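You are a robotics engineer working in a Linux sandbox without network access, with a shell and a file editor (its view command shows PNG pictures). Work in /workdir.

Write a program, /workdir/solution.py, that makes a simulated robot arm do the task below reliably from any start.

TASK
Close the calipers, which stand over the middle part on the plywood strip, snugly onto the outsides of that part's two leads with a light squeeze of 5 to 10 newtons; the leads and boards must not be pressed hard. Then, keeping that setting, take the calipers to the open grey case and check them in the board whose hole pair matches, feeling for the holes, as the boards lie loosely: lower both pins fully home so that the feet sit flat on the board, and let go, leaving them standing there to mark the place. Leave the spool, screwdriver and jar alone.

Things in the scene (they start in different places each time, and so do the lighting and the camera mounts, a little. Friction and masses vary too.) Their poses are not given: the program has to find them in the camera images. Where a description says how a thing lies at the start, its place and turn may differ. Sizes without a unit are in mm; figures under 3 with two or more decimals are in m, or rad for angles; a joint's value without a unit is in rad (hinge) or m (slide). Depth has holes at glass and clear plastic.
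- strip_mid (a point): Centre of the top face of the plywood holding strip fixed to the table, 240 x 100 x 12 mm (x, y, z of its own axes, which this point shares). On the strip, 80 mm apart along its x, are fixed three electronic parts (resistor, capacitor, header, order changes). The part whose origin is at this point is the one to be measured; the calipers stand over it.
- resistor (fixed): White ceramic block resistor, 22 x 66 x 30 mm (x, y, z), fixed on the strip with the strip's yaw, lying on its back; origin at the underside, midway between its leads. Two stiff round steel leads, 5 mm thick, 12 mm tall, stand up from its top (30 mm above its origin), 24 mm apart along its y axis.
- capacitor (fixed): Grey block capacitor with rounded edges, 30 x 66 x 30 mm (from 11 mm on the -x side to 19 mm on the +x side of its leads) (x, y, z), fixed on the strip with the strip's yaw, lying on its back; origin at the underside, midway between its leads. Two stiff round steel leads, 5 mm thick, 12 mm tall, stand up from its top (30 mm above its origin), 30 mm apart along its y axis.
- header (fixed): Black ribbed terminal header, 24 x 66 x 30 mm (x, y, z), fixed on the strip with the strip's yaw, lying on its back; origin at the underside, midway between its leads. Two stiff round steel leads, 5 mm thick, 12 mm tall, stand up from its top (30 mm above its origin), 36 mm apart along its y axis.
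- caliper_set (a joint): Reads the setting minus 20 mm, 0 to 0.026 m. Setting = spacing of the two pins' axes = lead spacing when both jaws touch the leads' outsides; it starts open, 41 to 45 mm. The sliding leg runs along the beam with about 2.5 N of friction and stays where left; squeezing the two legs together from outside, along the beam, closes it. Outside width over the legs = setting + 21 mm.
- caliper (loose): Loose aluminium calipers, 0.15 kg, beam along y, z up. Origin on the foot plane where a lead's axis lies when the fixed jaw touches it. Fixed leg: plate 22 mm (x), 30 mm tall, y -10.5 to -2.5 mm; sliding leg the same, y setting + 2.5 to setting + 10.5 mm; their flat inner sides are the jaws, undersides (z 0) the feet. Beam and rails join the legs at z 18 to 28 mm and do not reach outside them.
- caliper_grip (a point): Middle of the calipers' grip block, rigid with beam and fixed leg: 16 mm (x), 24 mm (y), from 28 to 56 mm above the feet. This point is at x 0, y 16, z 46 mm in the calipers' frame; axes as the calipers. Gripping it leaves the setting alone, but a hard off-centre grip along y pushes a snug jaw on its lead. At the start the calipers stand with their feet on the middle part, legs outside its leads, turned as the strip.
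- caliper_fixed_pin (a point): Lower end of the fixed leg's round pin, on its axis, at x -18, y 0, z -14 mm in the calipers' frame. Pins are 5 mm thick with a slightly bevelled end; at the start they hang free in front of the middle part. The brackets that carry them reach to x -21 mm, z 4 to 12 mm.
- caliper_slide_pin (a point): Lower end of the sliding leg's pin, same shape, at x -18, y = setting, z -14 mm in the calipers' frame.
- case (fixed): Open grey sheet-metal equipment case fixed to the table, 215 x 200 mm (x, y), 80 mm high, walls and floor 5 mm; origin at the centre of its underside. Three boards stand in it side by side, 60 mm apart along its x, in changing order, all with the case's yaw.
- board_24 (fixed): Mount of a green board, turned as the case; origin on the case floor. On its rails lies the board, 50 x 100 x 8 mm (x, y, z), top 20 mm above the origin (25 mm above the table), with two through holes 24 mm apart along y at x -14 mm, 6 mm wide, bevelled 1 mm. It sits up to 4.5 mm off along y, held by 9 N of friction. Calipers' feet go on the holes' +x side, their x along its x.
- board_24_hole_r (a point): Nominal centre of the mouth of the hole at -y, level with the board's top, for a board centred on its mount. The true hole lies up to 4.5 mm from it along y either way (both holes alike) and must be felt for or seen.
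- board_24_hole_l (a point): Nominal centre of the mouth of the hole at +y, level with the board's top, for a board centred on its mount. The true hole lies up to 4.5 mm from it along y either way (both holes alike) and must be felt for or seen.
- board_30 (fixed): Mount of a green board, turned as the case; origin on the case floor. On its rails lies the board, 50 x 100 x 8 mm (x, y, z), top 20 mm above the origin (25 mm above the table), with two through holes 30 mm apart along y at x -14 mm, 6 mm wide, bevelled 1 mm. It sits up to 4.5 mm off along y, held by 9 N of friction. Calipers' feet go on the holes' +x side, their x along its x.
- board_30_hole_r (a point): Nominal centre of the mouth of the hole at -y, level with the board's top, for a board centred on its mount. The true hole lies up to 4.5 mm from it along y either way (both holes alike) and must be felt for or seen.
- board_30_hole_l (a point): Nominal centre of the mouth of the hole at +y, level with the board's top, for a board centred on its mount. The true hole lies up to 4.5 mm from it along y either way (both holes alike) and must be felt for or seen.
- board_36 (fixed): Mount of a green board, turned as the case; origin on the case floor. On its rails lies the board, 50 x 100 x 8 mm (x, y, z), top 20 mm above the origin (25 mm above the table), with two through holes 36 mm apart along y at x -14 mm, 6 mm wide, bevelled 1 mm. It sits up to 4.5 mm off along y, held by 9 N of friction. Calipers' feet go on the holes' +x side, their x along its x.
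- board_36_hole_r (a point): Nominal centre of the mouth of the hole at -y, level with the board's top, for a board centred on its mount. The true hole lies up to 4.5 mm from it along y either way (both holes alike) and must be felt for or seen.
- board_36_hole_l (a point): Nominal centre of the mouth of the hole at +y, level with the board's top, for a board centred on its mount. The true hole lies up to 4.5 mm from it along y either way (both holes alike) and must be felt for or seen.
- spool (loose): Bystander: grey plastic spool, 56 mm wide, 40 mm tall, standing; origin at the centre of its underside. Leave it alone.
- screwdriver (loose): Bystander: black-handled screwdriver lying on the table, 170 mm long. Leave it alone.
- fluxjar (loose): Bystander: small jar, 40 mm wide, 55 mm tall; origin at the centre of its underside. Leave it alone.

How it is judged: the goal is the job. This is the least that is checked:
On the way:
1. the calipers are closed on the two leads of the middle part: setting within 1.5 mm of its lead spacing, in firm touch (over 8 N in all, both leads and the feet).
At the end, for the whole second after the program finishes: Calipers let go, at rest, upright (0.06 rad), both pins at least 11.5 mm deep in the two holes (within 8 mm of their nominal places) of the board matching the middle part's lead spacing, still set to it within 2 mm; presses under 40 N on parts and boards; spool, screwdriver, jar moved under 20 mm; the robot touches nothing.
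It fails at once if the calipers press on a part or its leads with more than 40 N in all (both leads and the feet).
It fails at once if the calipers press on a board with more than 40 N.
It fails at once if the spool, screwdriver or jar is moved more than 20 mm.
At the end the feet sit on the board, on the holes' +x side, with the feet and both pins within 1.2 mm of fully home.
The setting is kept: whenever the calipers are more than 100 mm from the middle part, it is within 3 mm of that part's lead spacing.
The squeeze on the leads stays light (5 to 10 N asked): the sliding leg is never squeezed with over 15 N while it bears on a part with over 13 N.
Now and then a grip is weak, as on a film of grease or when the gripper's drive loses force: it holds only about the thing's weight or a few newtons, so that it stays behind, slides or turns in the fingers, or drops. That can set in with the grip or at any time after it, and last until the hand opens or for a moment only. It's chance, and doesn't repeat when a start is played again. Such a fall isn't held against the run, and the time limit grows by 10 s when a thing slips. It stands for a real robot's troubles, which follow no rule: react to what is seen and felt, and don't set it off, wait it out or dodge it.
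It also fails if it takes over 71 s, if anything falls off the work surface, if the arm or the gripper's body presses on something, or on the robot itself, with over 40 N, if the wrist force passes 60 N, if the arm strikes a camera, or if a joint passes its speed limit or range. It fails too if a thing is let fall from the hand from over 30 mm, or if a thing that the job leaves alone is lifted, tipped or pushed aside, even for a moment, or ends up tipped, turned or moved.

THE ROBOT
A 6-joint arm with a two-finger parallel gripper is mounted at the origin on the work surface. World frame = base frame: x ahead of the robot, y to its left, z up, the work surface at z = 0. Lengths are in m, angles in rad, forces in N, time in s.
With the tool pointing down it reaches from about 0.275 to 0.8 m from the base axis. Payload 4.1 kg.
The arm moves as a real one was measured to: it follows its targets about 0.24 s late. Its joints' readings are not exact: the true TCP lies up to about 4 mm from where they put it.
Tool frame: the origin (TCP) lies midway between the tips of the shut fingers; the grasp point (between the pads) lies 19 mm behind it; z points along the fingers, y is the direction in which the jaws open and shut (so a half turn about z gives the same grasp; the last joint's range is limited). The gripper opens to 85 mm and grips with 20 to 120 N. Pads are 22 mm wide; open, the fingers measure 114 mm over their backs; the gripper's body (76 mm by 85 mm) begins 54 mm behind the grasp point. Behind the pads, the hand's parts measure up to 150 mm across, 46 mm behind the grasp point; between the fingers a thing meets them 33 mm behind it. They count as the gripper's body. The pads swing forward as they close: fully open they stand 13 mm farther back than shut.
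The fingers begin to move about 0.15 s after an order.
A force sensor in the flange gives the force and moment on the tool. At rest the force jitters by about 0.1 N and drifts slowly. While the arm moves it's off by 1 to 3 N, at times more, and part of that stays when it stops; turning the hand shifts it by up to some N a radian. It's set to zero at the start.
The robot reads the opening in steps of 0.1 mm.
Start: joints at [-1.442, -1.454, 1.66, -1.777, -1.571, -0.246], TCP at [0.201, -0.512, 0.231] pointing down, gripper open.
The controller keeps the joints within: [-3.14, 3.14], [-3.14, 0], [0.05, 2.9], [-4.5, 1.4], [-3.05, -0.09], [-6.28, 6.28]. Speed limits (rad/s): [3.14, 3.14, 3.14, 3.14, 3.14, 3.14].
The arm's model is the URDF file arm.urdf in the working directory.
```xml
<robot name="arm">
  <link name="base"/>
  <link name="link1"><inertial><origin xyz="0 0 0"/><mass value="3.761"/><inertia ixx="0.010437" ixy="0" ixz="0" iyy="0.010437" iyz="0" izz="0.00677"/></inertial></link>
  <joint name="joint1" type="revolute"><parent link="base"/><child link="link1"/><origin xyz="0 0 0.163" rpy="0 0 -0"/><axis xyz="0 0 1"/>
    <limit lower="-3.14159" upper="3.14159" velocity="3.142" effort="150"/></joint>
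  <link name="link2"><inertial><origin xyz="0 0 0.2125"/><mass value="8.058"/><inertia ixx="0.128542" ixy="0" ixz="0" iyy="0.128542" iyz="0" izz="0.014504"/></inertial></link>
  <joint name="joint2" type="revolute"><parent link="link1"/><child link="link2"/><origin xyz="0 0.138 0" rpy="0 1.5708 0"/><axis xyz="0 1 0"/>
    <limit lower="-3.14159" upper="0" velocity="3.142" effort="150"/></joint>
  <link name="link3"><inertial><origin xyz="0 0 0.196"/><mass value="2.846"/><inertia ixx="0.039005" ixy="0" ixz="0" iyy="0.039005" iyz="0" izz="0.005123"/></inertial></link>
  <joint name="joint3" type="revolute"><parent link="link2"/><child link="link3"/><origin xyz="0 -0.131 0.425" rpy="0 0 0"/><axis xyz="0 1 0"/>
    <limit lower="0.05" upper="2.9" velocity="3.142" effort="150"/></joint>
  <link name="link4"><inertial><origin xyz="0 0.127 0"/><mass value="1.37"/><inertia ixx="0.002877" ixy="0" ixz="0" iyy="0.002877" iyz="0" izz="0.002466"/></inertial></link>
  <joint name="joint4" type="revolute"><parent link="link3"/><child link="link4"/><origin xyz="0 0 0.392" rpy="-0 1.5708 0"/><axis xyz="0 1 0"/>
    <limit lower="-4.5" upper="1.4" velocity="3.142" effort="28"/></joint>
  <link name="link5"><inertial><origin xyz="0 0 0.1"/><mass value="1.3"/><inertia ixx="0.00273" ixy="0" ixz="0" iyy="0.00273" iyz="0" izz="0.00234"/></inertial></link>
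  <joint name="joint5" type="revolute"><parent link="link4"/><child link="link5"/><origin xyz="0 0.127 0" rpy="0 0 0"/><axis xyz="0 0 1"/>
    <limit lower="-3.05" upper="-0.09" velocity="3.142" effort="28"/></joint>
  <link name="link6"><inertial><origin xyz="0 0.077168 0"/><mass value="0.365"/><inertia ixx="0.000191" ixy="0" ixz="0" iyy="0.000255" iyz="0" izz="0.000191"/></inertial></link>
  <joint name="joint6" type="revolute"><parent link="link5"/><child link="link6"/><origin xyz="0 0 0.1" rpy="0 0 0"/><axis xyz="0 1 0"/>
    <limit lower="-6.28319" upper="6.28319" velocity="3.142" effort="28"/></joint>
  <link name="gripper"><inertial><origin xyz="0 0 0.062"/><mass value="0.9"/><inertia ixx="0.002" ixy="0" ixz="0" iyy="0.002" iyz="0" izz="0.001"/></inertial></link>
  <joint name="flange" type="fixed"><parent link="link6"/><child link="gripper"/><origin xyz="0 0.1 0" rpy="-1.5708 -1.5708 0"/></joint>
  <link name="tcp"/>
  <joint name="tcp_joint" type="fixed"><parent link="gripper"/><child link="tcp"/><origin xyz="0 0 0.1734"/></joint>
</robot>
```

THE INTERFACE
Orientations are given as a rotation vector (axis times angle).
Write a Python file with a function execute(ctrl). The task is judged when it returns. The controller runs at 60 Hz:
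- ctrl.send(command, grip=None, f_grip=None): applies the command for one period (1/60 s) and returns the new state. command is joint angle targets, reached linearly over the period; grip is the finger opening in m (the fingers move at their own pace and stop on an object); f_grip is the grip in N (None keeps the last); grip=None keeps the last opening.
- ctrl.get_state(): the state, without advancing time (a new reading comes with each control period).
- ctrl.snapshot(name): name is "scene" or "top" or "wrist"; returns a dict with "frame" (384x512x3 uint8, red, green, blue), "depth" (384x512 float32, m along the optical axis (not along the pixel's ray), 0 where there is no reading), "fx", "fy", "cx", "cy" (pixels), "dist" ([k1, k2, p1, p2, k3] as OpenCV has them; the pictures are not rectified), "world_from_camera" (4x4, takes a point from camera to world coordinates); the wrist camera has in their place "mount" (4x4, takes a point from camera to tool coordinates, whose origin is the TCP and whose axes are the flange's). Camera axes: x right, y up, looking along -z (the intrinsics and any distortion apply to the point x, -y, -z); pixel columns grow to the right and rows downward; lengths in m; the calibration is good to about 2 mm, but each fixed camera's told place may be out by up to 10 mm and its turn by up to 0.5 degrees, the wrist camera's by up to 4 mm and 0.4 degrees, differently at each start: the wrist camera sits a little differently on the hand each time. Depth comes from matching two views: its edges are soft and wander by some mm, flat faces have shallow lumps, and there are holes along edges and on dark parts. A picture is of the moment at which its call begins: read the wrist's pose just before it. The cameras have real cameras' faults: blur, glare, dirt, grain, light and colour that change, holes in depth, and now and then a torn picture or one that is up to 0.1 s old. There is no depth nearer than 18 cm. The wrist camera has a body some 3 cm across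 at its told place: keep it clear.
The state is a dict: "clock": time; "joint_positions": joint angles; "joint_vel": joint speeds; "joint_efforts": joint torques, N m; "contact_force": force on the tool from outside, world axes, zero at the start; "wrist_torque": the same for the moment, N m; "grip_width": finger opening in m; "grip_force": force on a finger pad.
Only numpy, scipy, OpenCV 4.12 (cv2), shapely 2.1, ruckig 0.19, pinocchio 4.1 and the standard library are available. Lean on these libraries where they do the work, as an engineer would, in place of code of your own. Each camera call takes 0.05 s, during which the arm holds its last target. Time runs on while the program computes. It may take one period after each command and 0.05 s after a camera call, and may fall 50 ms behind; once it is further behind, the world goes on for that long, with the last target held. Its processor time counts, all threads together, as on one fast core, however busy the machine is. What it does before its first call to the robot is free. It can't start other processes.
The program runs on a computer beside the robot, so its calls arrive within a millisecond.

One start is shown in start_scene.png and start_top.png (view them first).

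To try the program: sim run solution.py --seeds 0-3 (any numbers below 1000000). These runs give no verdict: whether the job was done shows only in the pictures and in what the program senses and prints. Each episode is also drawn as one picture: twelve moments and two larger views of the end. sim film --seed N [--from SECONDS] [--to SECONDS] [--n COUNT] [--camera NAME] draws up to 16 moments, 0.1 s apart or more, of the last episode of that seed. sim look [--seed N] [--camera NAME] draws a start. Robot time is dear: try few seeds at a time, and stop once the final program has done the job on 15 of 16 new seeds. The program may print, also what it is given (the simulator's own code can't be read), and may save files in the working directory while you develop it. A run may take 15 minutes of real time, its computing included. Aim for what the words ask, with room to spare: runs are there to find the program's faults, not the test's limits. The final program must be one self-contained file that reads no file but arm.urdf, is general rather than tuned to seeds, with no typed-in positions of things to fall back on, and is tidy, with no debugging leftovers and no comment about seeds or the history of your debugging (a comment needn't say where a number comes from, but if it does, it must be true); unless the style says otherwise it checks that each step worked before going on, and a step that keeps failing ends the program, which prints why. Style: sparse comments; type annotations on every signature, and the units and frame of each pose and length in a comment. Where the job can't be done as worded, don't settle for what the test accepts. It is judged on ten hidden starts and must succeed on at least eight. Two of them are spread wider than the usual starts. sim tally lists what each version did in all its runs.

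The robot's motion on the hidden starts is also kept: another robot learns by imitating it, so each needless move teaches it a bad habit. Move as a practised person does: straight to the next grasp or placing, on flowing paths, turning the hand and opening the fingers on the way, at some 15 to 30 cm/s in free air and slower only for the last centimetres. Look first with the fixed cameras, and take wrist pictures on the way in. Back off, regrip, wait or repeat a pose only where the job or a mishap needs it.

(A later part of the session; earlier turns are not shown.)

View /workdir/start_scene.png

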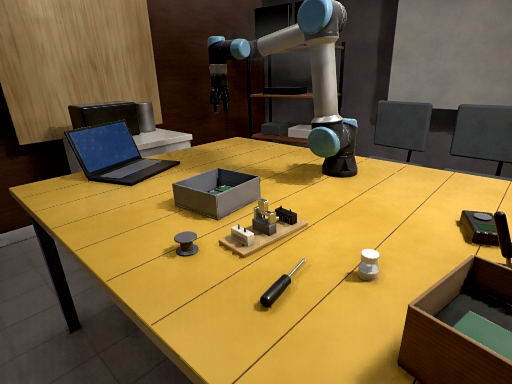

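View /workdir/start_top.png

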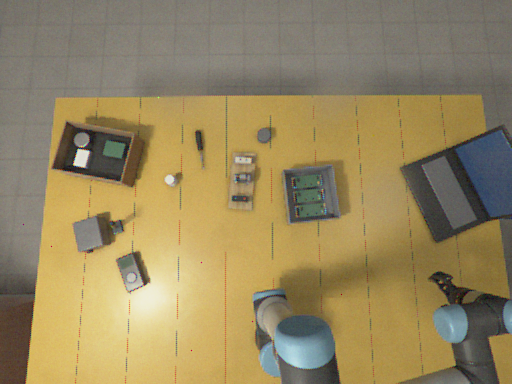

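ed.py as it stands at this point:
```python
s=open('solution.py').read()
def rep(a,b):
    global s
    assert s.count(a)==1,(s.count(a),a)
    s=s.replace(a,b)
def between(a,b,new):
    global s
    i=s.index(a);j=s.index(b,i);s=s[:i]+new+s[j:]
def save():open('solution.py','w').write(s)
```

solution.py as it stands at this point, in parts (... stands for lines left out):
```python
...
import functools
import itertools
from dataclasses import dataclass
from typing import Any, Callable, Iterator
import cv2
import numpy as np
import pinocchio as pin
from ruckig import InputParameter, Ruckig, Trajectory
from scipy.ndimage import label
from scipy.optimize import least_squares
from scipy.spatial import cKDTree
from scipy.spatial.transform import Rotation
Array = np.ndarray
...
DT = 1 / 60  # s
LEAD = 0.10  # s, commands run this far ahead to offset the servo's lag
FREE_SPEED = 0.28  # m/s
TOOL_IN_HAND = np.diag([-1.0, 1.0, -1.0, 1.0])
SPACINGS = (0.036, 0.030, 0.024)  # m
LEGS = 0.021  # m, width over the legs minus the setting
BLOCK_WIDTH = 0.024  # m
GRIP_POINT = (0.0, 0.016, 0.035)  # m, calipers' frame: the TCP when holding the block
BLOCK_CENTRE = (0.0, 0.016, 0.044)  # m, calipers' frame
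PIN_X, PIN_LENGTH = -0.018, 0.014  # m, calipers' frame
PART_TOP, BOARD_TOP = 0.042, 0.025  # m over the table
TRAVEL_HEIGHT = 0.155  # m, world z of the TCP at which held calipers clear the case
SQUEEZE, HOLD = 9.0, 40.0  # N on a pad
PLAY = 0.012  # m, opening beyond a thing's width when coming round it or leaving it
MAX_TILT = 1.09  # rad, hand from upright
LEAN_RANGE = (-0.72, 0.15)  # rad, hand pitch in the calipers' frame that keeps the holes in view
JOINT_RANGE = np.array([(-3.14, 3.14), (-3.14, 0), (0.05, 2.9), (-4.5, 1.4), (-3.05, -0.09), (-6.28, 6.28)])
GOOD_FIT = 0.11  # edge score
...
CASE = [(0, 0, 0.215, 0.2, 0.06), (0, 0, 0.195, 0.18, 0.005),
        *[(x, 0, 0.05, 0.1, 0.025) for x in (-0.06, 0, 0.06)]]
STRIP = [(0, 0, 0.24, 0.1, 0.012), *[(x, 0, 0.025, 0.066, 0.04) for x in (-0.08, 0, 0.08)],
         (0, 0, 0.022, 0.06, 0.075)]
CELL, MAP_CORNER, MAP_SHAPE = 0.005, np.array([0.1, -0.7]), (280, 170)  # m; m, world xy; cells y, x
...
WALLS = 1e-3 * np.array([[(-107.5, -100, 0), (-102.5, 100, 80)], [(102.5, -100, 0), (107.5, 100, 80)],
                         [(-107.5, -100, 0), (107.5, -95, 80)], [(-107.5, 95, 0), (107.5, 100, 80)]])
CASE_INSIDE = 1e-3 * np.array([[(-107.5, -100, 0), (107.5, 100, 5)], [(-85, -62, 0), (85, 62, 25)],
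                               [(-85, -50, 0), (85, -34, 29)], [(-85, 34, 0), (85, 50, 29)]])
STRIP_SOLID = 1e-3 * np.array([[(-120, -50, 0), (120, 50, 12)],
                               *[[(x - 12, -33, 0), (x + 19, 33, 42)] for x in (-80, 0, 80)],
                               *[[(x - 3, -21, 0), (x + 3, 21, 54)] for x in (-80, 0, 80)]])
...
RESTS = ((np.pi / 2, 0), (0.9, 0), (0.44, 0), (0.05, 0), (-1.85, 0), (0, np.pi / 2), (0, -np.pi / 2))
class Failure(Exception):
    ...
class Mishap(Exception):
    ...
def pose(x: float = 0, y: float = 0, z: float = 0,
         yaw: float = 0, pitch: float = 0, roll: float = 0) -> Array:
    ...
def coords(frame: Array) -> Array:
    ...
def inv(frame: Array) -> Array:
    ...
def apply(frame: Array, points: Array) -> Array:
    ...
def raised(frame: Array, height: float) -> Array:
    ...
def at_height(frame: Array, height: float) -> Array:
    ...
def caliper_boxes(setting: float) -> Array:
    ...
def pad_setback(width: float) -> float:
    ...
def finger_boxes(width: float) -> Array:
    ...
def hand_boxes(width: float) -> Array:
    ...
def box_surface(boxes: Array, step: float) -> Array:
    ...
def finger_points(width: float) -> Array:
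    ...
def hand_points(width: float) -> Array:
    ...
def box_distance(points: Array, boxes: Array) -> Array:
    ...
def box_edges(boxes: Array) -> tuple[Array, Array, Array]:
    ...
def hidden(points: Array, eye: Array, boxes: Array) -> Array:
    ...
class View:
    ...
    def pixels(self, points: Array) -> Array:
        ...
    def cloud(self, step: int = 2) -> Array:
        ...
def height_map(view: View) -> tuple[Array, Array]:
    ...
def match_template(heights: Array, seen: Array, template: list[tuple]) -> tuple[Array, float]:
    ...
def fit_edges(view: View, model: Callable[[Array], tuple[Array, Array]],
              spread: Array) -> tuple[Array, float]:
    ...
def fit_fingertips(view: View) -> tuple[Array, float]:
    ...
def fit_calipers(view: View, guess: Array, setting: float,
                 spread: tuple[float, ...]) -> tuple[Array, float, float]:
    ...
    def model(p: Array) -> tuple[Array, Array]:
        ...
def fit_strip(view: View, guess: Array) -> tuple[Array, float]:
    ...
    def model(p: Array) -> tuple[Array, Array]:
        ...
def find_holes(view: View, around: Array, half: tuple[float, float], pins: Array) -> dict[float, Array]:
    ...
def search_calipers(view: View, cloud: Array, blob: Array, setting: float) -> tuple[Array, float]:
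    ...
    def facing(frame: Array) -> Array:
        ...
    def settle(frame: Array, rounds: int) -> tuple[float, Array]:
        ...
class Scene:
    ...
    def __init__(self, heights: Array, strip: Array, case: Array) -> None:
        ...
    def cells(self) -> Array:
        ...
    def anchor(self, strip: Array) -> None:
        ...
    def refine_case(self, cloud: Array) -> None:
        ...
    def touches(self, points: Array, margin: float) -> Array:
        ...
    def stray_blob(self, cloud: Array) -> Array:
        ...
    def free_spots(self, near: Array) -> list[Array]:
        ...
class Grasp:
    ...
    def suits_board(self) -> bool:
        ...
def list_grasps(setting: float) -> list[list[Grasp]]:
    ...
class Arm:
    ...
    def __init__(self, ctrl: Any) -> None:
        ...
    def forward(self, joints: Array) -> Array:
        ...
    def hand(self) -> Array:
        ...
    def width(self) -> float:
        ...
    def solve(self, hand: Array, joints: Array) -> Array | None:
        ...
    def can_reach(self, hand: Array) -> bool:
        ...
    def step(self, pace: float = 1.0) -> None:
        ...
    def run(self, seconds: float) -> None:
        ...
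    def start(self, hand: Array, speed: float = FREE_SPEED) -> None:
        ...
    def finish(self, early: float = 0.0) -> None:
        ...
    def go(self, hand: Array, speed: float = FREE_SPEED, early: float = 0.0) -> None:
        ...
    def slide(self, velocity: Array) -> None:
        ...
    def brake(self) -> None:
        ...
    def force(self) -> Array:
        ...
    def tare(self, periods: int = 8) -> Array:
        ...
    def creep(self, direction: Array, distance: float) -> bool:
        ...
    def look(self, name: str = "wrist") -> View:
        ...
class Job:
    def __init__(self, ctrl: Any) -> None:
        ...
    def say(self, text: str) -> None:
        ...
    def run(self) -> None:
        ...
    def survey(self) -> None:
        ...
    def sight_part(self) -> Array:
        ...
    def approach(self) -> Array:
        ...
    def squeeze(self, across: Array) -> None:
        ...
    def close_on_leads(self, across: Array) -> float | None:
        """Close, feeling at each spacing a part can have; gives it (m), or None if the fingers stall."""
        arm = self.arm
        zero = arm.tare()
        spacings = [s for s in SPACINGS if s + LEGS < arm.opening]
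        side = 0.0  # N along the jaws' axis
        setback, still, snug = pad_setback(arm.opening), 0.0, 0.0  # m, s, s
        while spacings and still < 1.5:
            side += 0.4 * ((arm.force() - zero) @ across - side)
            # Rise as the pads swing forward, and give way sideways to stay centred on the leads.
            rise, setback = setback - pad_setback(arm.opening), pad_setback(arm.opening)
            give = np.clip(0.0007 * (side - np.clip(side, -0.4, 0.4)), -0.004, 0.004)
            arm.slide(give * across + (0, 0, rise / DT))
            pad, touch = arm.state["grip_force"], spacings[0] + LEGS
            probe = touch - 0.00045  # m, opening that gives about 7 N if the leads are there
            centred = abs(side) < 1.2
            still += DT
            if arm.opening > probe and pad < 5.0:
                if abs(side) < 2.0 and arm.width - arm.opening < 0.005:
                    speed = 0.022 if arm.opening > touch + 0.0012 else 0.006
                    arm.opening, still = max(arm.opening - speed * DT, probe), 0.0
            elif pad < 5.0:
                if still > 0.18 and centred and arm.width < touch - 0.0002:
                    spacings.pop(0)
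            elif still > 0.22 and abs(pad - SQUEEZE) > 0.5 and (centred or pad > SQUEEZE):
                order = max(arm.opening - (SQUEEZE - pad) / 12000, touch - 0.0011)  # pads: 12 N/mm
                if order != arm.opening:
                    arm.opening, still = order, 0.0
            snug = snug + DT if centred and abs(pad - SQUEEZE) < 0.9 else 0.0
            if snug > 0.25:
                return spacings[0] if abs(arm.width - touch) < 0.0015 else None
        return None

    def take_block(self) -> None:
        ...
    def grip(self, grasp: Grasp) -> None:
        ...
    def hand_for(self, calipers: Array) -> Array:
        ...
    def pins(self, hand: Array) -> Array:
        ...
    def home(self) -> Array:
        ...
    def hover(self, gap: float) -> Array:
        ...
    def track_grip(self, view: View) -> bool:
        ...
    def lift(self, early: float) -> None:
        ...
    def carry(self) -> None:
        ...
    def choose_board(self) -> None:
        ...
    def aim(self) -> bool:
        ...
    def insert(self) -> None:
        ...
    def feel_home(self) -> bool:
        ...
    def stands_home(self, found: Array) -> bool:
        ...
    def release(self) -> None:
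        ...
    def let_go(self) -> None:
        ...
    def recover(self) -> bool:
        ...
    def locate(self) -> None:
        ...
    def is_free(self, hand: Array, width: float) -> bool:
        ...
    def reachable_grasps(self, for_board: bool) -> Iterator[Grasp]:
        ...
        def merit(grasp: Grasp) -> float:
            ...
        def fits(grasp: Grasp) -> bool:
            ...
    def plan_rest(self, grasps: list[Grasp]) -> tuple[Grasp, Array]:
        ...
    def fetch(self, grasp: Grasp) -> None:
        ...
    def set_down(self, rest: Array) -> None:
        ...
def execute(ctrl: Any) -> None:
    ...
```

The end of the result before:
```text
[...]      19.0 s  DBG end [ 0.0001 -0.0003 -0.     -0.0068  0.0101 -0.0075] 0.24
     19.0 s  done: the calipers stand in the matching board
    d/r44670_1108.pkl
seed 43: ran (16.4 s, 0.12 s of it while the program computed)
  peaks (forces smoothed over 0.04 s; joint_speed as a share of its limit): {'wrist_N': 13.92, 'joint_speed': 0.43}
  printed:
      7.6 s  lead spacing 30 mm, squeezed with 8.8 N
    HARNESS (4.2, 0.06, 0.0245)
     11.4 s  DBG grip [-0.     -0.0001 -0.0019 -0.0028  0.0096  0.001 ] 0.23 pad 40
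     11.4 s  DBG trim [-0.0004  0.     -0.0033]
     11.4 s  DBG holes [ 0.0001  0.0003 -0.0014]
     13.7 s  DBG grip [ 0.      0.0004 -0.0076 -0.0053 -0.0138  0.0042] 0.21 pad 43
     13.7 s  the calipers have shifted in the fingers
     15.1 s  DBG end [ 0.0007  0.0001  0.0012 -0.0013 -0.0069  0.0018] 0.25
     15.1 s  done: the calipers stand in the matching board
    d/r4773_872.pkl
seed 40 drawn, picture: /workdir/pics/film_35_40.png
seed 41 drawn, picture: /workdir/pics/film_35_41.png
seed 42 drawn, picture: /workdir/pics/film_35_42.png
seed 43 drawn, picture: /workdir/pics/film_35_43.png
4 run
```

```bash
cd /workdir; cp solution.py dbg.py; python3 - <<'E'
from ed import *
import ed,re
rep("probe = touch - 0.00045  # m, opening that gives about 7 N if the leads are there","probe = touch - 0.0005  # m, opening that gives 6 to 8 N if the leads are there")
rep("arm.opening > probe and pad < 5.0","arm.opening > probe and pad < SLIDING")
rep("elif pad < 5.0","elif pad < SLIDING")
rep("PLAY = ","SLIDING = 4.2  # N on a pad, more than it takes to move the sliding leg\nPLAY = ")
ed.s=''.join(l for l in ed.s.splitlines(True) if 'DBG' not in l and 'peak = ' not in l)
save()
E
cat solution.py; awk 'length>110' solution.py | wc -l
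```

```bash
cd /workdir; sed -n 300,700p solution.py
```

```bash
cd /workdir; sed -n 700,960p solution.py
```

```text
"""Set the calipers on the middle part's leads and stand them in the matching board.

Units: m, rad, N, s. A pose is a 4x4 matrix, in the world frame unless a comment says otherwise.
The hand frame is the tool frame half turned about y: origin at the TCP, z up along the hand,
y along the jaws' travel, the wrist camera on its -x side.
"""
import functools
import itertools
from dataclasses import dataclass
from typing import Any, Callable, Iterator

import cv2
import numpy as np
import pinocchio as pin
from ruckig import InputParameter, Ruckig, Trajectory
from scipy.ndimage import label
from scipy.optimize import least_squares
from scipy.spatial import cKDTree
from scipy.spatial.transform import Rotation

Array = np.ndarray
cv2.setNumThreads(1)

DT = 1 / 60  # s
LEAD = 0.10  # s, commands run this far ahead to offset the servo's lag
FREE_SPEED = 0.28  # m/s
TOOL_IN_HAND = np.diag([-1.0, 1.0, -1.0, 1.0])
SPACINGS = (0.036, 0.030, 0.024)  # m
LEGS = 0.021  # m, width over the legs minus the setting
BLOCK_WIDTH = 0.024  # m
GRIP_POINT = (0.0, 0.016, 0.035)  # m, calipers' frame: the TCP when holding the block
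BLOCK_CENTRE = (0.0, 0.016, 0.044)  # m, calipers' frame
PIN_X, PIN_LENGTH = -0.018, 0.014  # m, calipers' frame
PART_TOP, BOARD_TOP = 0.042, 0.025  # m over the table
TRAVEL_HEIGHT = 0.155  # m, world z of the TCP at which held calipers clear the case
SQUEEZE, HOLD = 9.0, 40.0  # N on a pad
SLIDING = 4.2  # N on a pad, more than it takes to move the sliding leg
PLAY = 0.012  # m, opening beyond a thing's width when coming round it or leaving it
MAX_TILT = 1.09  # rad, hand from upright
LEAN_RANGE = (-0.72, 0.15)  # rad, hand pitch in the calipers' frame that keeps the holes in view
JOINT_RANGE = np.array([(-3.14, 3.14), (-3.14, 0), (0.05, 2.9), (-4.5, 1.4), (-3.05, -0.09), (-6.28, 6.28)])
GOOD_FIT = 0.11  # edge score

# Height templates: centre x, y, size x, y and height as the top camera sees it; m, own frames.
CASE = [(0, 0, 0.215, 0.2, 0.06), (0, 0, 0.195, 0.18, 0.005),
        *[(x, 0, 0.05, 0.1, 0.025) for x in (-0.06, 0, 0.06)]]
STRIP = [(0, 0, 0.24, 0.1, 0.012), *[(x, 0, 0.025, 0.066, 0.04) for x in (-0.08, 0, 0.08)],
         (0, 0, 0.022, 0.06, 0.075)]
CELL, MAP_CORNER, MAP_SHAPE = 0.005, np.array([0.1, -0.7]), (280, 170)  # m; m, world xy; cells y, x

# Solids as boxes' corners; m, own frames.
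WALLS = 1e-3 * np.array([[(-107.5, -100, 0), (-102.5, 100, 80)], [(102.5, -100, 0), (107.5, 100, 80)],
                         [(-107.5, -100, 0), (107.5, -95, 80)], [(-107.5, 95, 0), (107.5, 100, 80)]])
CASE_INSIDE = 1e-3 * np.array([[(-107.5, -100, 0), (107.5, 100, 5)], [(-85, -62, 0), (85, 62, 25)],
                               [(-85, -50, 0), (85, -34, 29)], [(-85, 34, 0), (85, 50, 29)]])
STRIP_SOLID = 1e-3 * np.array([[(-120, -50, 0), (120, 50, 12)],
                               *[[(x - 12, -33, 0), (x + 19, 33, 42)] for x in (-80, 0, 80)],
                               *[[(x - 3, -21, 0), (x + 3, 21, 54)] for x in (-80, 0, 80)]])

# Pitch and roll (rad) to set the calipers down in, best first: on the back, tipping onto it,
# on the front, on a side.
RESTS = ((np.pi / 2, 0), (0.9, 0), (0.44, 0), (0.05, 0), (-1.85, 0), (0, np.pi / 2), (0, -np.pi / 2))


class Failure(Exception):
    """A step that cannot be made to work."""


class Mishap(Exception):
    """The calipers are not where they should be and have to be taken up anew."""


# ---------------------------------------------------------------- geometry

def pose(x: float = 0, y: float = 0, z: float = 0,
         yaw: float = 0, pitch: float = 0, roll: float = 0) -> Array:
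    out = np.eye(4)
    out[:3, :3] = pin.rpy.rpyToMatrix(float(roll), float(pitch), float(yaw))
    out[:3, 3] = x, y, z
    return out


def coords(frame: Array) -> Array:
    """Inverse of pose(), with yaw in the full turn that the last joint can make."""
    roll, pitch, yaw = pin.rpy.matrixToRpy(frame[:3, :3])
    return np.r_[frame[:3, 3], (yaw + 2.1) % (2 * np.pi) - 2.1, pitch, roll]


def inv(frame: Array) -> Array:
    return np.linalg.inv(frame)


def apply(frame: Array, points: Array) -> Array:
    return points @ frame[:3, :3].T + frame[:3, 3]


def raised(frame: Array, height: float) -> Array:
    return pose(z=height) @ frame  # height: m along world z


def at_height(frame: Array, height: float) -> Array:
    return raised(frame, height - frame[2, 3])  # height: m, world z


def caliper_boxes(setting: float) -> Array:
    """Corners (m, calipers' frame): block; leg, bracket and pin, fixed and then sliding; beam."""
    s = setting * 1e3
    return 1e-3 * np.array([
        [(-8, 4, 28), (8, 28, 55)],
        [(-11, -10.5, 0), (11, -2.5, 30)], [(-21, -10.5, 4), (-11, 2.5, 12)],
        [(-19.5, -2.3, -14), (-16.5, 2.3, 4)],
        [(-11, s + 2.5, 0), (11, s + 10.5, 30)], [(-21, s - 2.5, 4), (-11, s + 10.5, 12)],
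        [(-19.5, s - 2.3, -14), (-16.5, s + 2.3, 4)],
        [(-8, -2.5, 18), (8, s + 2.5, 28)]])


def pad_setback(width: float) -> float:
    """How far (m, hand z) the fingertips stand behind the TCP at this opening (m)."""
    return 0.0572 - float(np.sqrt(0.0575 ** 2 - (width / 2 - 0.0055) ** 2))


def finger_boxes(width: float) -> Array:
    """Corners (m, hand frame) of the two fingers at this opening (m)."""
    y, z = width / 2, pad_setback(width)
    return np.array([[(-0.011, y, z), (0.011, y + 0.009, z + 0.08)],
                     [(-0.011, -y - 0.009, z), (0.011, -y, z + 0.08)],
                     [(-0.011, y, z + 0.02), (0.011, y + 0.02, z + 0.08)],
                     [(-0.011, -y - 0.02, z + 0.02), (0.011, -y, z + 0.08)]])


def hand_boxes(width: float) -> Array:
    """Corners (m, hand frame) of the fingers, their links, the gripper's body and the camera."""
    reach = 0.06 + width / 5
    return np.vstack([finger_boxes(width), [[(-0.019, -reach, 0.052), (0.019, reach, 0.11)],
                                            [(-0.038, -0.043, 0.073), (0.038, 0.043, 0.175)],
                                            [(-0.085, -0.013, 0.125), (-0.046, 0.026, 0.163)]]])


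def box_surface(boxes: Array, step: float) -> Array:
    """Points at most step (m) apart on the boxes' faces."""
    points = []
    for low, high in boxes:
        axes = [np.linspace(a, b, int(np.ceil((b - a) / step)) + 1) for a, b in zip(low, high)]
        grid = np.stack(np.meshgrid(*axes), -1).reshape(-1, 3)
        points.append(grid[((grid == low) | (grid == high)).any(1)])
    return np.vstack(points)


@functools.cache
def finger_points(width: float) -> Array:
    """Points (m, hand frame) on the fingers as they close on a thing of this width (m)."""
    return np.vstack([box_surface(finger_boxes(width + gap), 0.006) for gap in (0.003, PLAY)])


@functools.cache
def hand_points(width: float) -> Array:
    """Points (m, hand frame) on the whole hand, opened for a thing of this width (m)."""
    return box_surface(np.vstack([hand_boxes(width + PLAY), finger_boxes(width)[:2]]), 0.012)


def box_distance(points: Array, boxes: Array) -> Array:
    """Distance (m) from each point to the nearest box, in one frame; 0 inside."""
    outside = np.maximum(np.maximum(boxes[:, 0] - points[:, None], points[:, None] - boxes[:, 1]), 0)
    return np.sqrt((outside ** 2).sum(2).min(1))


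def box_edges(boxes: Array) -> tuple[Array, Array, Array]:
    """Points 2 mm apart on the boxes' edges, with each one's direction and box number."""
    points, directions, owners = [], [], []
    for number, (low, high) in enumerate(boxes):
        for a in range(3):
            b, c = (a + 1) % 3, (a + 2) % 3
            along = np.arange(low[a] + 0.001, high[a], 0.002)
            for u, v in itertools.product((low[b], high[b]), (low[c], high[c])):
                edge = np.empty((len(along), 3))
                edge[:, a], edge[:, b], edge[:, c] = along, u, v
                points.append(edge)
                directions += [a] * len(along)
                owners += [number] * len(along)
    return np.vstack(points), np.eye(3)[directions], np.array(owners)


def hidden(points: Array, eye: Array, boxes: Array) -> Array:
    """Which points a box hides from the eye; all in one frame, m."""
    ray = (eye - points + 1e-12)[:, None]
    a = (boxes[:, 0] + 1e-4 - points[:, None]) / ray
    b = (boxes[:, 1] - 1e-4 - points[:, None]) / ray
    return (np.maximum(np.minimum(a, b).max(2), 0) < np.maximum(a, b).min(2)).any(1)


# ---------------------------------------------------------------- vision

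@dataclass
class View:
    shot: dict[str, Any]
    camera: Array  # pose
    hand: Array  # pose
    width: float  # m, finger opening

    def pixels(self, points: Array) -> Array:
        """Project world points (m)."""
        s = self.shot
        p = apply(inv(self.camera).astype(points.dtype), points)
        x, y = -p[:, 0] / p[:, 2], p[:, 1] / p[:, 2]
        k1, k2, p1, p2, k3 = map(float, s["dist"])
        r = np.minimum(x * x + y * y, 1.5)
        gain = 1 + r * (k1 + r * (k2 + r * k3))
        return np.c_[s["fx"] * (x * gain + 2 * p1 * x * y + p2 * (r + 2 * x * x)) + s["cx"],
                     s["fy"] * (y * gain + 2 * p2 * x * y + p1 * (r + 2 * y * y)) + s["cy"]]

    def cloud(self, step: int = 2) -> Array:
        """World points (m) of every step-th depth pixel."""
        s = self.shot
        depth = s["depth"][::step, ::step]
        v, u = np.nonzero(depth > 0)
        matrix = np.array([[s["fx"], 0, s["cx"]], [0, s["fy"], s["cy"]], [0, 0, 1]])
        rays = cv2.undistortPoints(np.c_[u, v][:, None] * float(step), matrix, s["dist"])[:, 0]
        return apply(self.camera, np.c_[rays, np.ones(len(u))] * [1, -1, -1] * depth[v, u, None])


def height_map(view: View) -> tuple[Array, Array]:
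    """Heights (m) over the table on the world grid, and which cells were seen."""
    points = view.cloud(1)
    cell = np.floor((points[:, :2] - MAP_CORNER) / CELL).astype(int)
    keep = (cell >= 0).all(1) & (cell < MAP_SHAPE[::-1]).all(1) & (points[:, 2] > -0.05)
    points, cell = points[keep], cell[keep]
    basis = np.c_[points[:, :2], np.ones(len(points))]
    height = points[:, 2] - np.median(points[:, 2])
    for band in (0.015, 0.006):
        table = np.flatnonzero(abs(height) < band)[::7]
        height = points[:, 2] - basis @ np.linalg.lstsq(basis[table], points[table, 2])[0]
    index, size = cell[:, 1] * MAP_SHAPE[1] + cell[:, 0], MAP_SHAPE[0] * MAP_SHAPE[1]
    count = np.bincount(index, minlength=size)
    mean = np.bincount(index, np.clip(height, 0, 0.1), size) / np.maximum(count, 1)
    return np.float32(mean.reshape(MAP_SHAPE)), np.float32(count.reshape(MAP_SHAPE) > 0)


def match_template(heights: Array, seen: Array, template: list[tuple]) -> tuple[Array, float]:
    """Best pose of a height template on the table (x pointing ahead), and its relative misfit."""
    gx, gy = np.meshgrid(*[np.arange(-32, 33) * CELL] * 2)
    best = (np.eye(4), np.inf)
    for yaw in np.radians(np.arange(-90, 90, 5)):
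        x, y = np.cos(yaw) * gx + np.sin(yaw) * gy, np.cos(yaw) * gy - np.sin(yaw) * gx
        shape = np.zeros(x.shape, np.float32)
        for cx, cy, sx, sy, height in template:
            shape[(abs(x - cx) < sx / 2) & (abs(y - cy) < sy / 2)] = height
        mask = cv2.dilate(np.float32(shape > 0), np.ones((7, 7)))
        shape = cv2.GaussianBlur(shape, (0, 0), 0.8)
        hh, hs, ss = (cv2.matchTemplate(a, b, cv2.TM_CCORR) for a, b in
                      ((heights ** 2, mask), (heights, shape), (seen, shape ** 2)))
        misfit, _, at, _ = cv2.minMaxLoc(1 + (hh - 2 * hs) / np.maximum(ss, (shape ** 2).sum() / 2))
        if misfit < best[1]:
            best = (pose(*(MAP_CORNER + (np.array(at) + 32.5) * CELL), 0, yaw), misfit)
    return best


def fit_edges(view: View, model: Callable[[Array], tuple[Array, Array]],
              spread: Array) -> tuple[Array, float]:
    """Parameters, within about +-spread, that lay the model's edges on the picture's; and a score.

    The model maps parameters to edge points (m) and their directions, in the world frame.
    """
    image = cv2.GaussianBlur(cv2.sqrt(view.shot["frame"].astype(np.float32) + 4), (0, 0), 0.6)
    random, sub = np.random.default_rng(0), 3
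    count = len(spread)
    params = np.zeros(count)
    for scale, reach, blurs in ((0.5, 22, (1.5, 1.2, 0.8, 0.6)), (0.15, 9, (0.6, 0.4, 0.3)),
                                (0.05, 7, (0.3, 0.3, 0.3))):
        points, directions = model(params)
        at = view.pixels(points)
        tangent = view.pixels(points + 1e-4 * directions) - at
        tangent /= np.linalg.norm(tangent, axis=1, keepdims=True)
        normal = tangent[:, ::-1] * [1, -1]
        slopes = np.float32([((view.pixels(model(params + 0.01 * step)[0]) - at) * normal).sum(1)
                             for step in np.diag(spread)]) * 100 * sub
        across = np.arange(-reach * sub - 1, reach * sub + 2)[:, None] / sub * normal[:, None]
        lines = sum(cv2.remap(image, np.float32((at + k * tangent)[:, None] + across), None,
                              cv2.INTER_LINEAR, borderMode=cv2.BORDER_REPLICATE) for k in (-1, 0, 1))
        contrast = cv2.transform((lines[:, 2:] - lines[:, :-2]) ** 2, np.ones((1, 3))) ** 0.5
        contrast /= contrast + 1
        contrast -= cv2.GaussianBlur(contrast, (0, 1), 3 * sub)
        rows = np.arange(len(at)) * contrast.shape[1]
        elite, covariance = np.zeros((1, count)), np.eye(count) * scale ** 2
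        for blur in blurs:
            profile = cv2.GaussianBlur(contrast, (0, 1), blur * sub).ravel()
            trials = random.multivariate_normal(elite[0], covariance, 1200 if blur > 1.3 else 250)
            trials[0] = elite[0]
            columns = np.clip(np.float32(trials) @ slopes + reach * sub + 0.5, 0, 2 * reach * sub)
            scores = profile[columns.astype(np.intp) + rows].mean(1)
            scores -= 0.002 * ((trials + params / spread) ** 2).sum(1)
            elite = trials[np.argsort(-scores)[:20]]
            covariance = np.cov(elite.T) + 1e-5 * np.eye(count)
        params = params + elite[:8].mean(0) * spread
    return params, float(scores.max())


def fit_fingertips(view: View) -> tuple[Array, float]:
    """The wrist camera's mounting error (m, hand frame), from the outline of the open pads."""
    outline = 1e-3 * np.array([[(11, 0, 3), (11, 0, 17)], [(-8, 0, 0), (8, 0, 0)],
                               [(-11, 1, 0), (-11, 6.5, 0)], [(-11, 7.5, 2), (-11, 7.5, 9)]])
    outline += [0, view.width / 2, pad_setback(view.width)]
    outline = np.vstack([outline, outline * [1, -1, 1]])
    points = np.linspace(outline[:, 0], outline[:, 1], 8, axis=1).reshape(-1, 3)
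    directions = np.repeat(outline[:, 1] - outline[:, 0], 8, axis=0) @ view.hand[:3, :3].T
    fits = []
    for start in itertools.product((-0.006, -0.001), (-0.002, 0.002), (-0.0025,)):
        params, score = fit_edges(view, lambda p: (apply(view.hand, points - start - p), directions),
                                  np.full(3, 0.004))
        fits.append((params + start, score))
< truncated lines 310-883 >
...f track_grip(self, view: View) -> bool:
        """Follow the calipers as they slide and turn between the pads; tells whether they have."""
        arm = self.arm
        spread, block = (0.003, 0.0015, 0.007, 0.04, 0.1, 0.04, 0.001), pose(*BLOCK_CENTRE)
        found, _, score = fit_calipers(view, view.hand @ self.held, self.setting, spread)
        if score < GOOD_FIT:
            arm.brake()
            view = arm.look()
            fits = [fit_calipers(view, view.hand @ self.held @ block @ pose(0, 0, z, 0, pitch) @ inv(block),
                                 self.setting, spread)
                    for z in (0.006, -0.004, -0.014) for pitch in np.linspace(-0.75, 0.75, 7)]
            found, _, score = fit_calipers(view, max(fits, key=lambda fit: fit[2])[0], self.setting, spread)
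            if score < GOOD_FIT or np.linalg.norm((inv(view.hand) @ found @ block)[:3, 3]) > 0.025:
                return False
        change = coords(inv(view.hand @ self.held) @ found)
        shifted = bool((abs(change) > (0.002, 0.0015, 0.005, 0.06, 0.06, 0.04)).any())
        if shifted:
            self.say("the calipers have shifted in the fingers")
        elif self.held[2, 2] > 0.97:
            # Height and tilt show only weakly from above, so keep those and trim the rest.
            found = fit_calipers(view, view.hand @ self.held, self.setting, (0.002, 0.001, 0, 0.02, 0, 0, 0))[0]
        self.held = inv(view.hand) @ found
        return shifted

    def lift(self, early: float) -> None:
        """Raise the hand to travelling height, returning early (s) for the next stroke to join in."""
        self.arm.go(at_height(pose(*self.arm.goal), TRAVEL_HEIGHT), 0.2, early)

    def carry(self) -> None:
        """Lift the calipers and bring the pins over the matching holes."""
        arm = self.arm
        self.lift(0.48 if self.calipers[2, 3] > PART_TOP - 0.006 else 0.15)
        if self.holes is None:
            arm.go(at_height(self.hover(0), TRAVEL_HEIGHT), early=0.5)
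            self.choose_board()
        arm.go(at_height(self.hover(0), TRAVEL_HEIGHT), early=0.4)

    def choose_board(self) -> None:
        """Pick the board by its holes, or as the one left over if the calipers hide them."""
        arm = self.arm
        tops = raised(self.scene.case, BOARD_TOP + self.scene.level)
        boards = {}  # place in the row (-1, 0, 1) -> spacing (m), pose of the hole pair
        for _ in range(6):
            view = arm.look()
            for spacing, holes in find_holes(view, tops, (0.115, 0.06), self.pins(view.hand)).items():
                place = (inv(tops) @ holes @ pose(0.014))[0, 3] / 0.06
                if abs(place - round(place)) < 0.25 and abs(place) < 1.5:
                    boards[round(place)] = spacing, holes
            known = dict(boards.values())
            if self.setting in known:
                self.holes = known[self.setting]
                return
            if len(known) == len(boards) == 2:
                place, (_, holes) = next(iter(boards.items()))
                self.holes = pose(*tops[:3, 0] * 0.06 * (-sum(boards) - place)) @ holes
                return
            arm.run(0.15)
        raise Failure("no board with matching holes was seen")

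    def aim(self) -> bool:
        """On the way down, take the holes and the calipers from one close picture; False if no holes."""
        arm = self.arm
        arm.go(self.hover(0.045), 0.2, early=0.25)
        arm.go(self.hover(0.033), 0.025, early=0.08)
        for _ in range(5):
            view = arm.look()
            shifted = self.track_grip(view)
            if not Grasp(inv(self.held), BLOCK_WIDTH).suits_board():
                raise Mishap("the calipers have turned too far in the fingers")
            holes = find_holes(view, self.holes, (0.035, 0.06), self.pins(view.hand)).get(self.setting)
            if holes is not None:
                change = coords(inv(self.holes) @ holes)
                if abs(change[3]) < 0.3:
                    self.holes = holes
                    if np.linalg.norm(change[:2]) < 0.012 and not shifted:
                        break
            # Holes hidden behind the pins come into view from a little farther back.
            arm.go(self.hover(0.033) @ pose(0.008 * (holes is None)), 0.1, early=-0.1)
        return holes is not None

    def insert(self) -> None:
        for _ in range(3):
            if not self.aim():
                self.say("the matching holes are not on this board")
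                self.holes = None
                self.carry()
                continue
            self.arm.go(self.hover(0.018), 0.1, early=0.35)
            self.arm.go(self.hover(0.005), 0.06, early=0.1)
            if self.feel_home():
                return
            self.say("the pins did not go home")
        raise Mishap("the pins keep missing the holes")

    def feel_home(self) -> bool:
        """Lower the pins, giving way sideways and feeling round for the holes, until the feet sit."""
        arm = self.arm
        readings = []
        for _ in range(14):
            arm.slide(np.array([0, 0, -0.008]))
            readings.append(arm.force())
        zero, force = np.mean(readings[-8:], axis=0), np.zeros(3)  # N, world
        pressed, searched, looked = 0.0, 0.0, False  # s, s
        for _ in range(round(8 / DT)):
            gap = (arm.hand @ self.held)[2, 3] - self.holes[2, 3]  # m, feet over the board
            force += 0.4 * (arm.force() - zero - force)
            pressed = pressed + DT if force[2] > 3.0 else 0.0
            if gap < 0.006 and pressed > 0.15:
                return True
            if gap < -0.005 or pressed > 0.4 and not looked:
                # No board where it should be, or one too soon: see whether the grip has given.
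                looked = True
                if self.track_grip(arm.look()) or gap < -0.005:
                    return (arm.hand @ self.held)[2, 3] - self.holes[2, 3] < 0.006
            velocity = np.clip(0.0007 * (force - np.clip(force, -1.5, 1.5)), -0.004, 0.004)
            speed = 0.006 if gap < 0.0025 else 0.008 if gap > 0.011 else 0.015
            velocity[2] = -np.interp(force[2], (1.5, 3.0, 5.0, 15.0), (speed, 0.002, 0.0, -0.005))
            if looked and gap > 0.009 and pressed > 0:
                searched += DT
                if searched > 3.0:
                    break
                angle = 8.0 * np.sqrt(searched)
                velocity[:2] = 0.007 * np.array([np.cos(angle), np.sin(angle)])
            arm.slide(velocity)
        return False

    def stands_home(self, found: Array) -> bool:
        return bool((abs(coords(inv(self.home()) @ found)) < (0.004, 0.004, 0.006, 0.1, 0.1, 0.1)).all())

    def release(self) -> None:
        """Open the fingers and draw them back along the hand."""
        arm = self.arm
        self.calipers = arm.hand @ self.held
        arm.holding, arm.opening = 0.0, arm.holding + PLAY
        for _ in range(round(0.6 / DT)):
            arm.step()
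            if arm.state["grip_force"] < 1.0:
                break
        arm.go(pose(*arm.goal) @ pose(z=0.03), 0.2, early=0.3)
        arm.go(raised(pose(*arm.goal), 0.04), 0.2, early=-0.1)

    def let_go(self) -> None:
        self.release()
        for _ in range(3):
            found, _, score = fit_calipers(self.arm.look(), self.home(), self.setting,
                                           (0.003, 0.003, 0.005, 0.03, 0.05, 0.03, 0))
            if score > GOOD_FIT and self.stands_home(found):
                return
        raise Mishap("the calipers do not stand in the holes")

    # ------------------------------------------------------------ after a mishap

    def recover(self) -> bool:
        """Get a grip that suits the board; False if the calipers turn out to stand in it already."""
        arm = self.arm
        if arm.holding:
            arm.brake()
            self.set_down(self.plan_rest([Grasp(inv(self.held), arm.holding)])[1])
        for _ in range(4):
            self.locate()
            if self.holes is not None and self.stands_home(self.calipers):
                return False
            grasps = list(self.reachable_grasps(True))
            grasp = next((g for g in grasps if self.is_free(self.home() @ g.hand, g.width)), None)
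            if grasp is not None:
                self.fetch(grasp)
                return True
            grasp, rest = self.plan_rest(grasps + list(self.reachable_grasps(False)))
            self.say("turning the calipers over on the table")
            self.fetch(grasp)
            self.set_down(rest)
        raise Failure("the calipers could not be turned upright")

    def locate(self) -> None:
        """Find the loose calipers: where they last stood, or else round where the hand lost them."""
        arm, scene = self.arm, self.scene
        lost_at = arm.hand[:2, 3]
        arm.opening = 0.06
        arm.brake()
        arm.run(0.15)
        if np.linalg.norm(self.calipers[:2, 3] - lost_at) < 0.06 and self.calipers[2, 2] > 0.99:
            found, _, score = fit_calipers(arm.look(), self.calipers, self.setting,
                                           (0.003, 0.003, 0.003, 0.04, 0.03, 0.03, 0))
            if score > 1.3 * GOOD_FIT:
                change = abs(coords(inv(self.calipers) @ found))
                if change[2] < 0.004 and change[4:].max() < 0.05:
                    found = at_height(pose(*coords(found)[:4]), self.calipers[2, 3])
                self.calipers = found
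                return
        spot, yaw = arm.point[:2], coords(scene.case)[3]
        self.lift(0.3)
        arm.opening = 0.085
        shifts = [(0.08, 0), (-0.08, 0.12), (0, -0.24), (-0.1, 0.12)]  # m, world xy
        for _ in range(6):
            above = pose(*spot, 0.16, yaw) @ pose(0.045)
            above[:2, 3] *= min(1.0, 0.77 / np.linalg.norm(above[:2, 3]))
            arm.go(above, early=-0.15)
            view = arm.look()
            cloud = view.cloud()
            rise = np.median(cloud[abs(cloud[:, 2] - scene.level) < 0.01, 2]) - scene.level
            view.camera, cloud = raised(view.camera, -rise), cloud - (0, 0, rise)
            scene.refine_case(cloud)
            blob = scene.stray_blob(cloud)
            if len(blob) > 100:
                centre = blob.mean(0)[:2]
                if np.linalg.norm(centre - view.hand[:2, 3] + 0.03 * view.hand[:2, 0]) < 0.06:
                    self.calipers, score = search_calipers(view, cloud, blob, self.setting)
                    if score > 0.8 * GOOD_FIT:
                        return
                    yaw += 0.8
                spot = centre
            elif shifts:
                spot = spot + shifts.pop(0)
        raise Failure("the dropped calipers were not found")

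    def is_free(self, hand: Array, width: float) -> bool:
        """Whether the hand can come to this pose round something this wide (m)."""
        if hand[2, 2] < np.cos(MAX_TILT):
            return False
        points, back = hand_points(width), hand @ pose(z=0.03)
        return (not any(self.scene.touches(apply(h, points), 0.0015).any()
                        for h in (hand, back, raised(hand, 0.04), raised(back, 0.04)))
                and self.arm.can_reach(hand) and self.arm.can_reach(at_height(back, TRAVEL_HEIGHT)))

    def reachable_grasps(self, for_board: bool) -> Iterator[Grasp]:
        """The firmest free grasp from each direction, of those that suit the board or of the others."""
        def merit(grasp: Grasp) -> float:
            return min(grasp.contact, 0.6) + (self.calipers @ grasp.hand)[2, 2] + 0.5 * grasp.hand[2, 2]

        def fits(grasp: Grasp) -> bool:
            hand = self.calipers @ grasp.hand
            if hand[2, 2] < np.cos(MAX_TILT):
                return False
            fingers = apply(grasp.hand, finger_points(grasp.width))
            if self.scene.touches(apply(self.calipers, fingers[::5]), 0.0015).any():
                return False
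            # A finger closing on the block must not brush the sliding leg.
            clearance = 0.003 if grasp.width == BLOCK_WIDTH else 0.0009  # m
            return (box_distance(fingers, boxes[:4]).min() > 0.0009
                    and box_distance(fingers, boxes[4:]).min() > clearance and self.is_free(hand, grasp.width))

        boxes = caliper_boxes(self.setting)
        for options in sorted(self.grasps[self.setting], key=lambda o: -merit(o[0])):
            if options[0].suits_board() == for_board:
                yield from itertools.islice(filter(fits, options), 1)

    def plan_rest(self, grasps: list[Grasp]) -> tuple[Grasp, Array]:
        """A grasp and a pose on bare table to put the calipers in, with room to take them up again."""
        corners = box_surface(caliper_boxes(self.setting), 1.0)
        spots = self.scene.free_spots(self.arm.point[:2])
        places = (pose(*spot, self.scene.level, yaw) for yaw in (0, 0.6, -0.6, 1.2, -1.2) for spot in spots)
        roomy = (p for p in places if all(self.is_free(p @ pose(x, y, 0.014, 0, 0.95), BLOCK_WIDTH)
                                          for x, y in ((0.05, 0.015), (0.05, -0.015), (0.01, 0))))
        places = list(itertools.islice(roomy, 5))
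        for pitch, roll in RESTS:
            lying = pose(pitch=pitch, roll=roll)
            if roll or pitch < 0:
                lying = pose(yaw=-np.arctan2(lying[1, 2], lying[0, 2])) @ lying
            points = apply(lying, corners)
            lying = pose(*-points.mean(0)[:2], -points[:, 2].min()) @ lying
            for grasp, place in itertools.product(grasps, places):
                if self.is_free(place @ lying @ grasp.hand, grasp.width):
                    return grasp, place @ lying
        raise Failure("there is no way to take the calipers up from where they lie")

    def fetch(self, grasp: Grasp) -> None:
        arm = self.arm
        hand = self.calipers @ grasp.hand
        arm.opening = grasp.width + PLAY
        if abs(coords(hand) - arm.goal).max() > 0.02 or np.linalg.norm(hand[:3, 3] - arm.goal[:3]) > 0.004:
            back = hand @ pose(z=0.03)
            arm.go(at_height(back, max(min(arm.goal[2], 0.12), back[2, 3])), early=0.25)
            arm.go(back, 0.15, early=0.25)
            arm.go(hand @ pose(z=0.005), 0.08, early=-0.05)
            if arm.creep(-hand[:3, 2], 0.005):
                arm.go(pose(*arm.goal) @ pose(z=0.004))
        self.grip(grasp)

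    def set_down(self, rest: Array) -> None:
        """Put the held calipers on the table in this pose."""
        arm = self.arm
        hand = self.hand_for(rest)
        self.lift(0.15)
        arm.go(at_height(hand, TRAVEL_HEIGHT), early=0.3)
        arm.go(raised(hand, 0.008), 0.15, early=-0.05)
        arm.creep(np.array([0, 0, -1.0]), 0.012)
        self.release()


def execute(ctrl: Any) -> None:
    job = Job(ctrl)
    try:
        job.run()
    except Failure as failure:
        job.arm.holding = 0.0
        job.arm.brake()
        job.say(f"stopped: {failure}")
4
```

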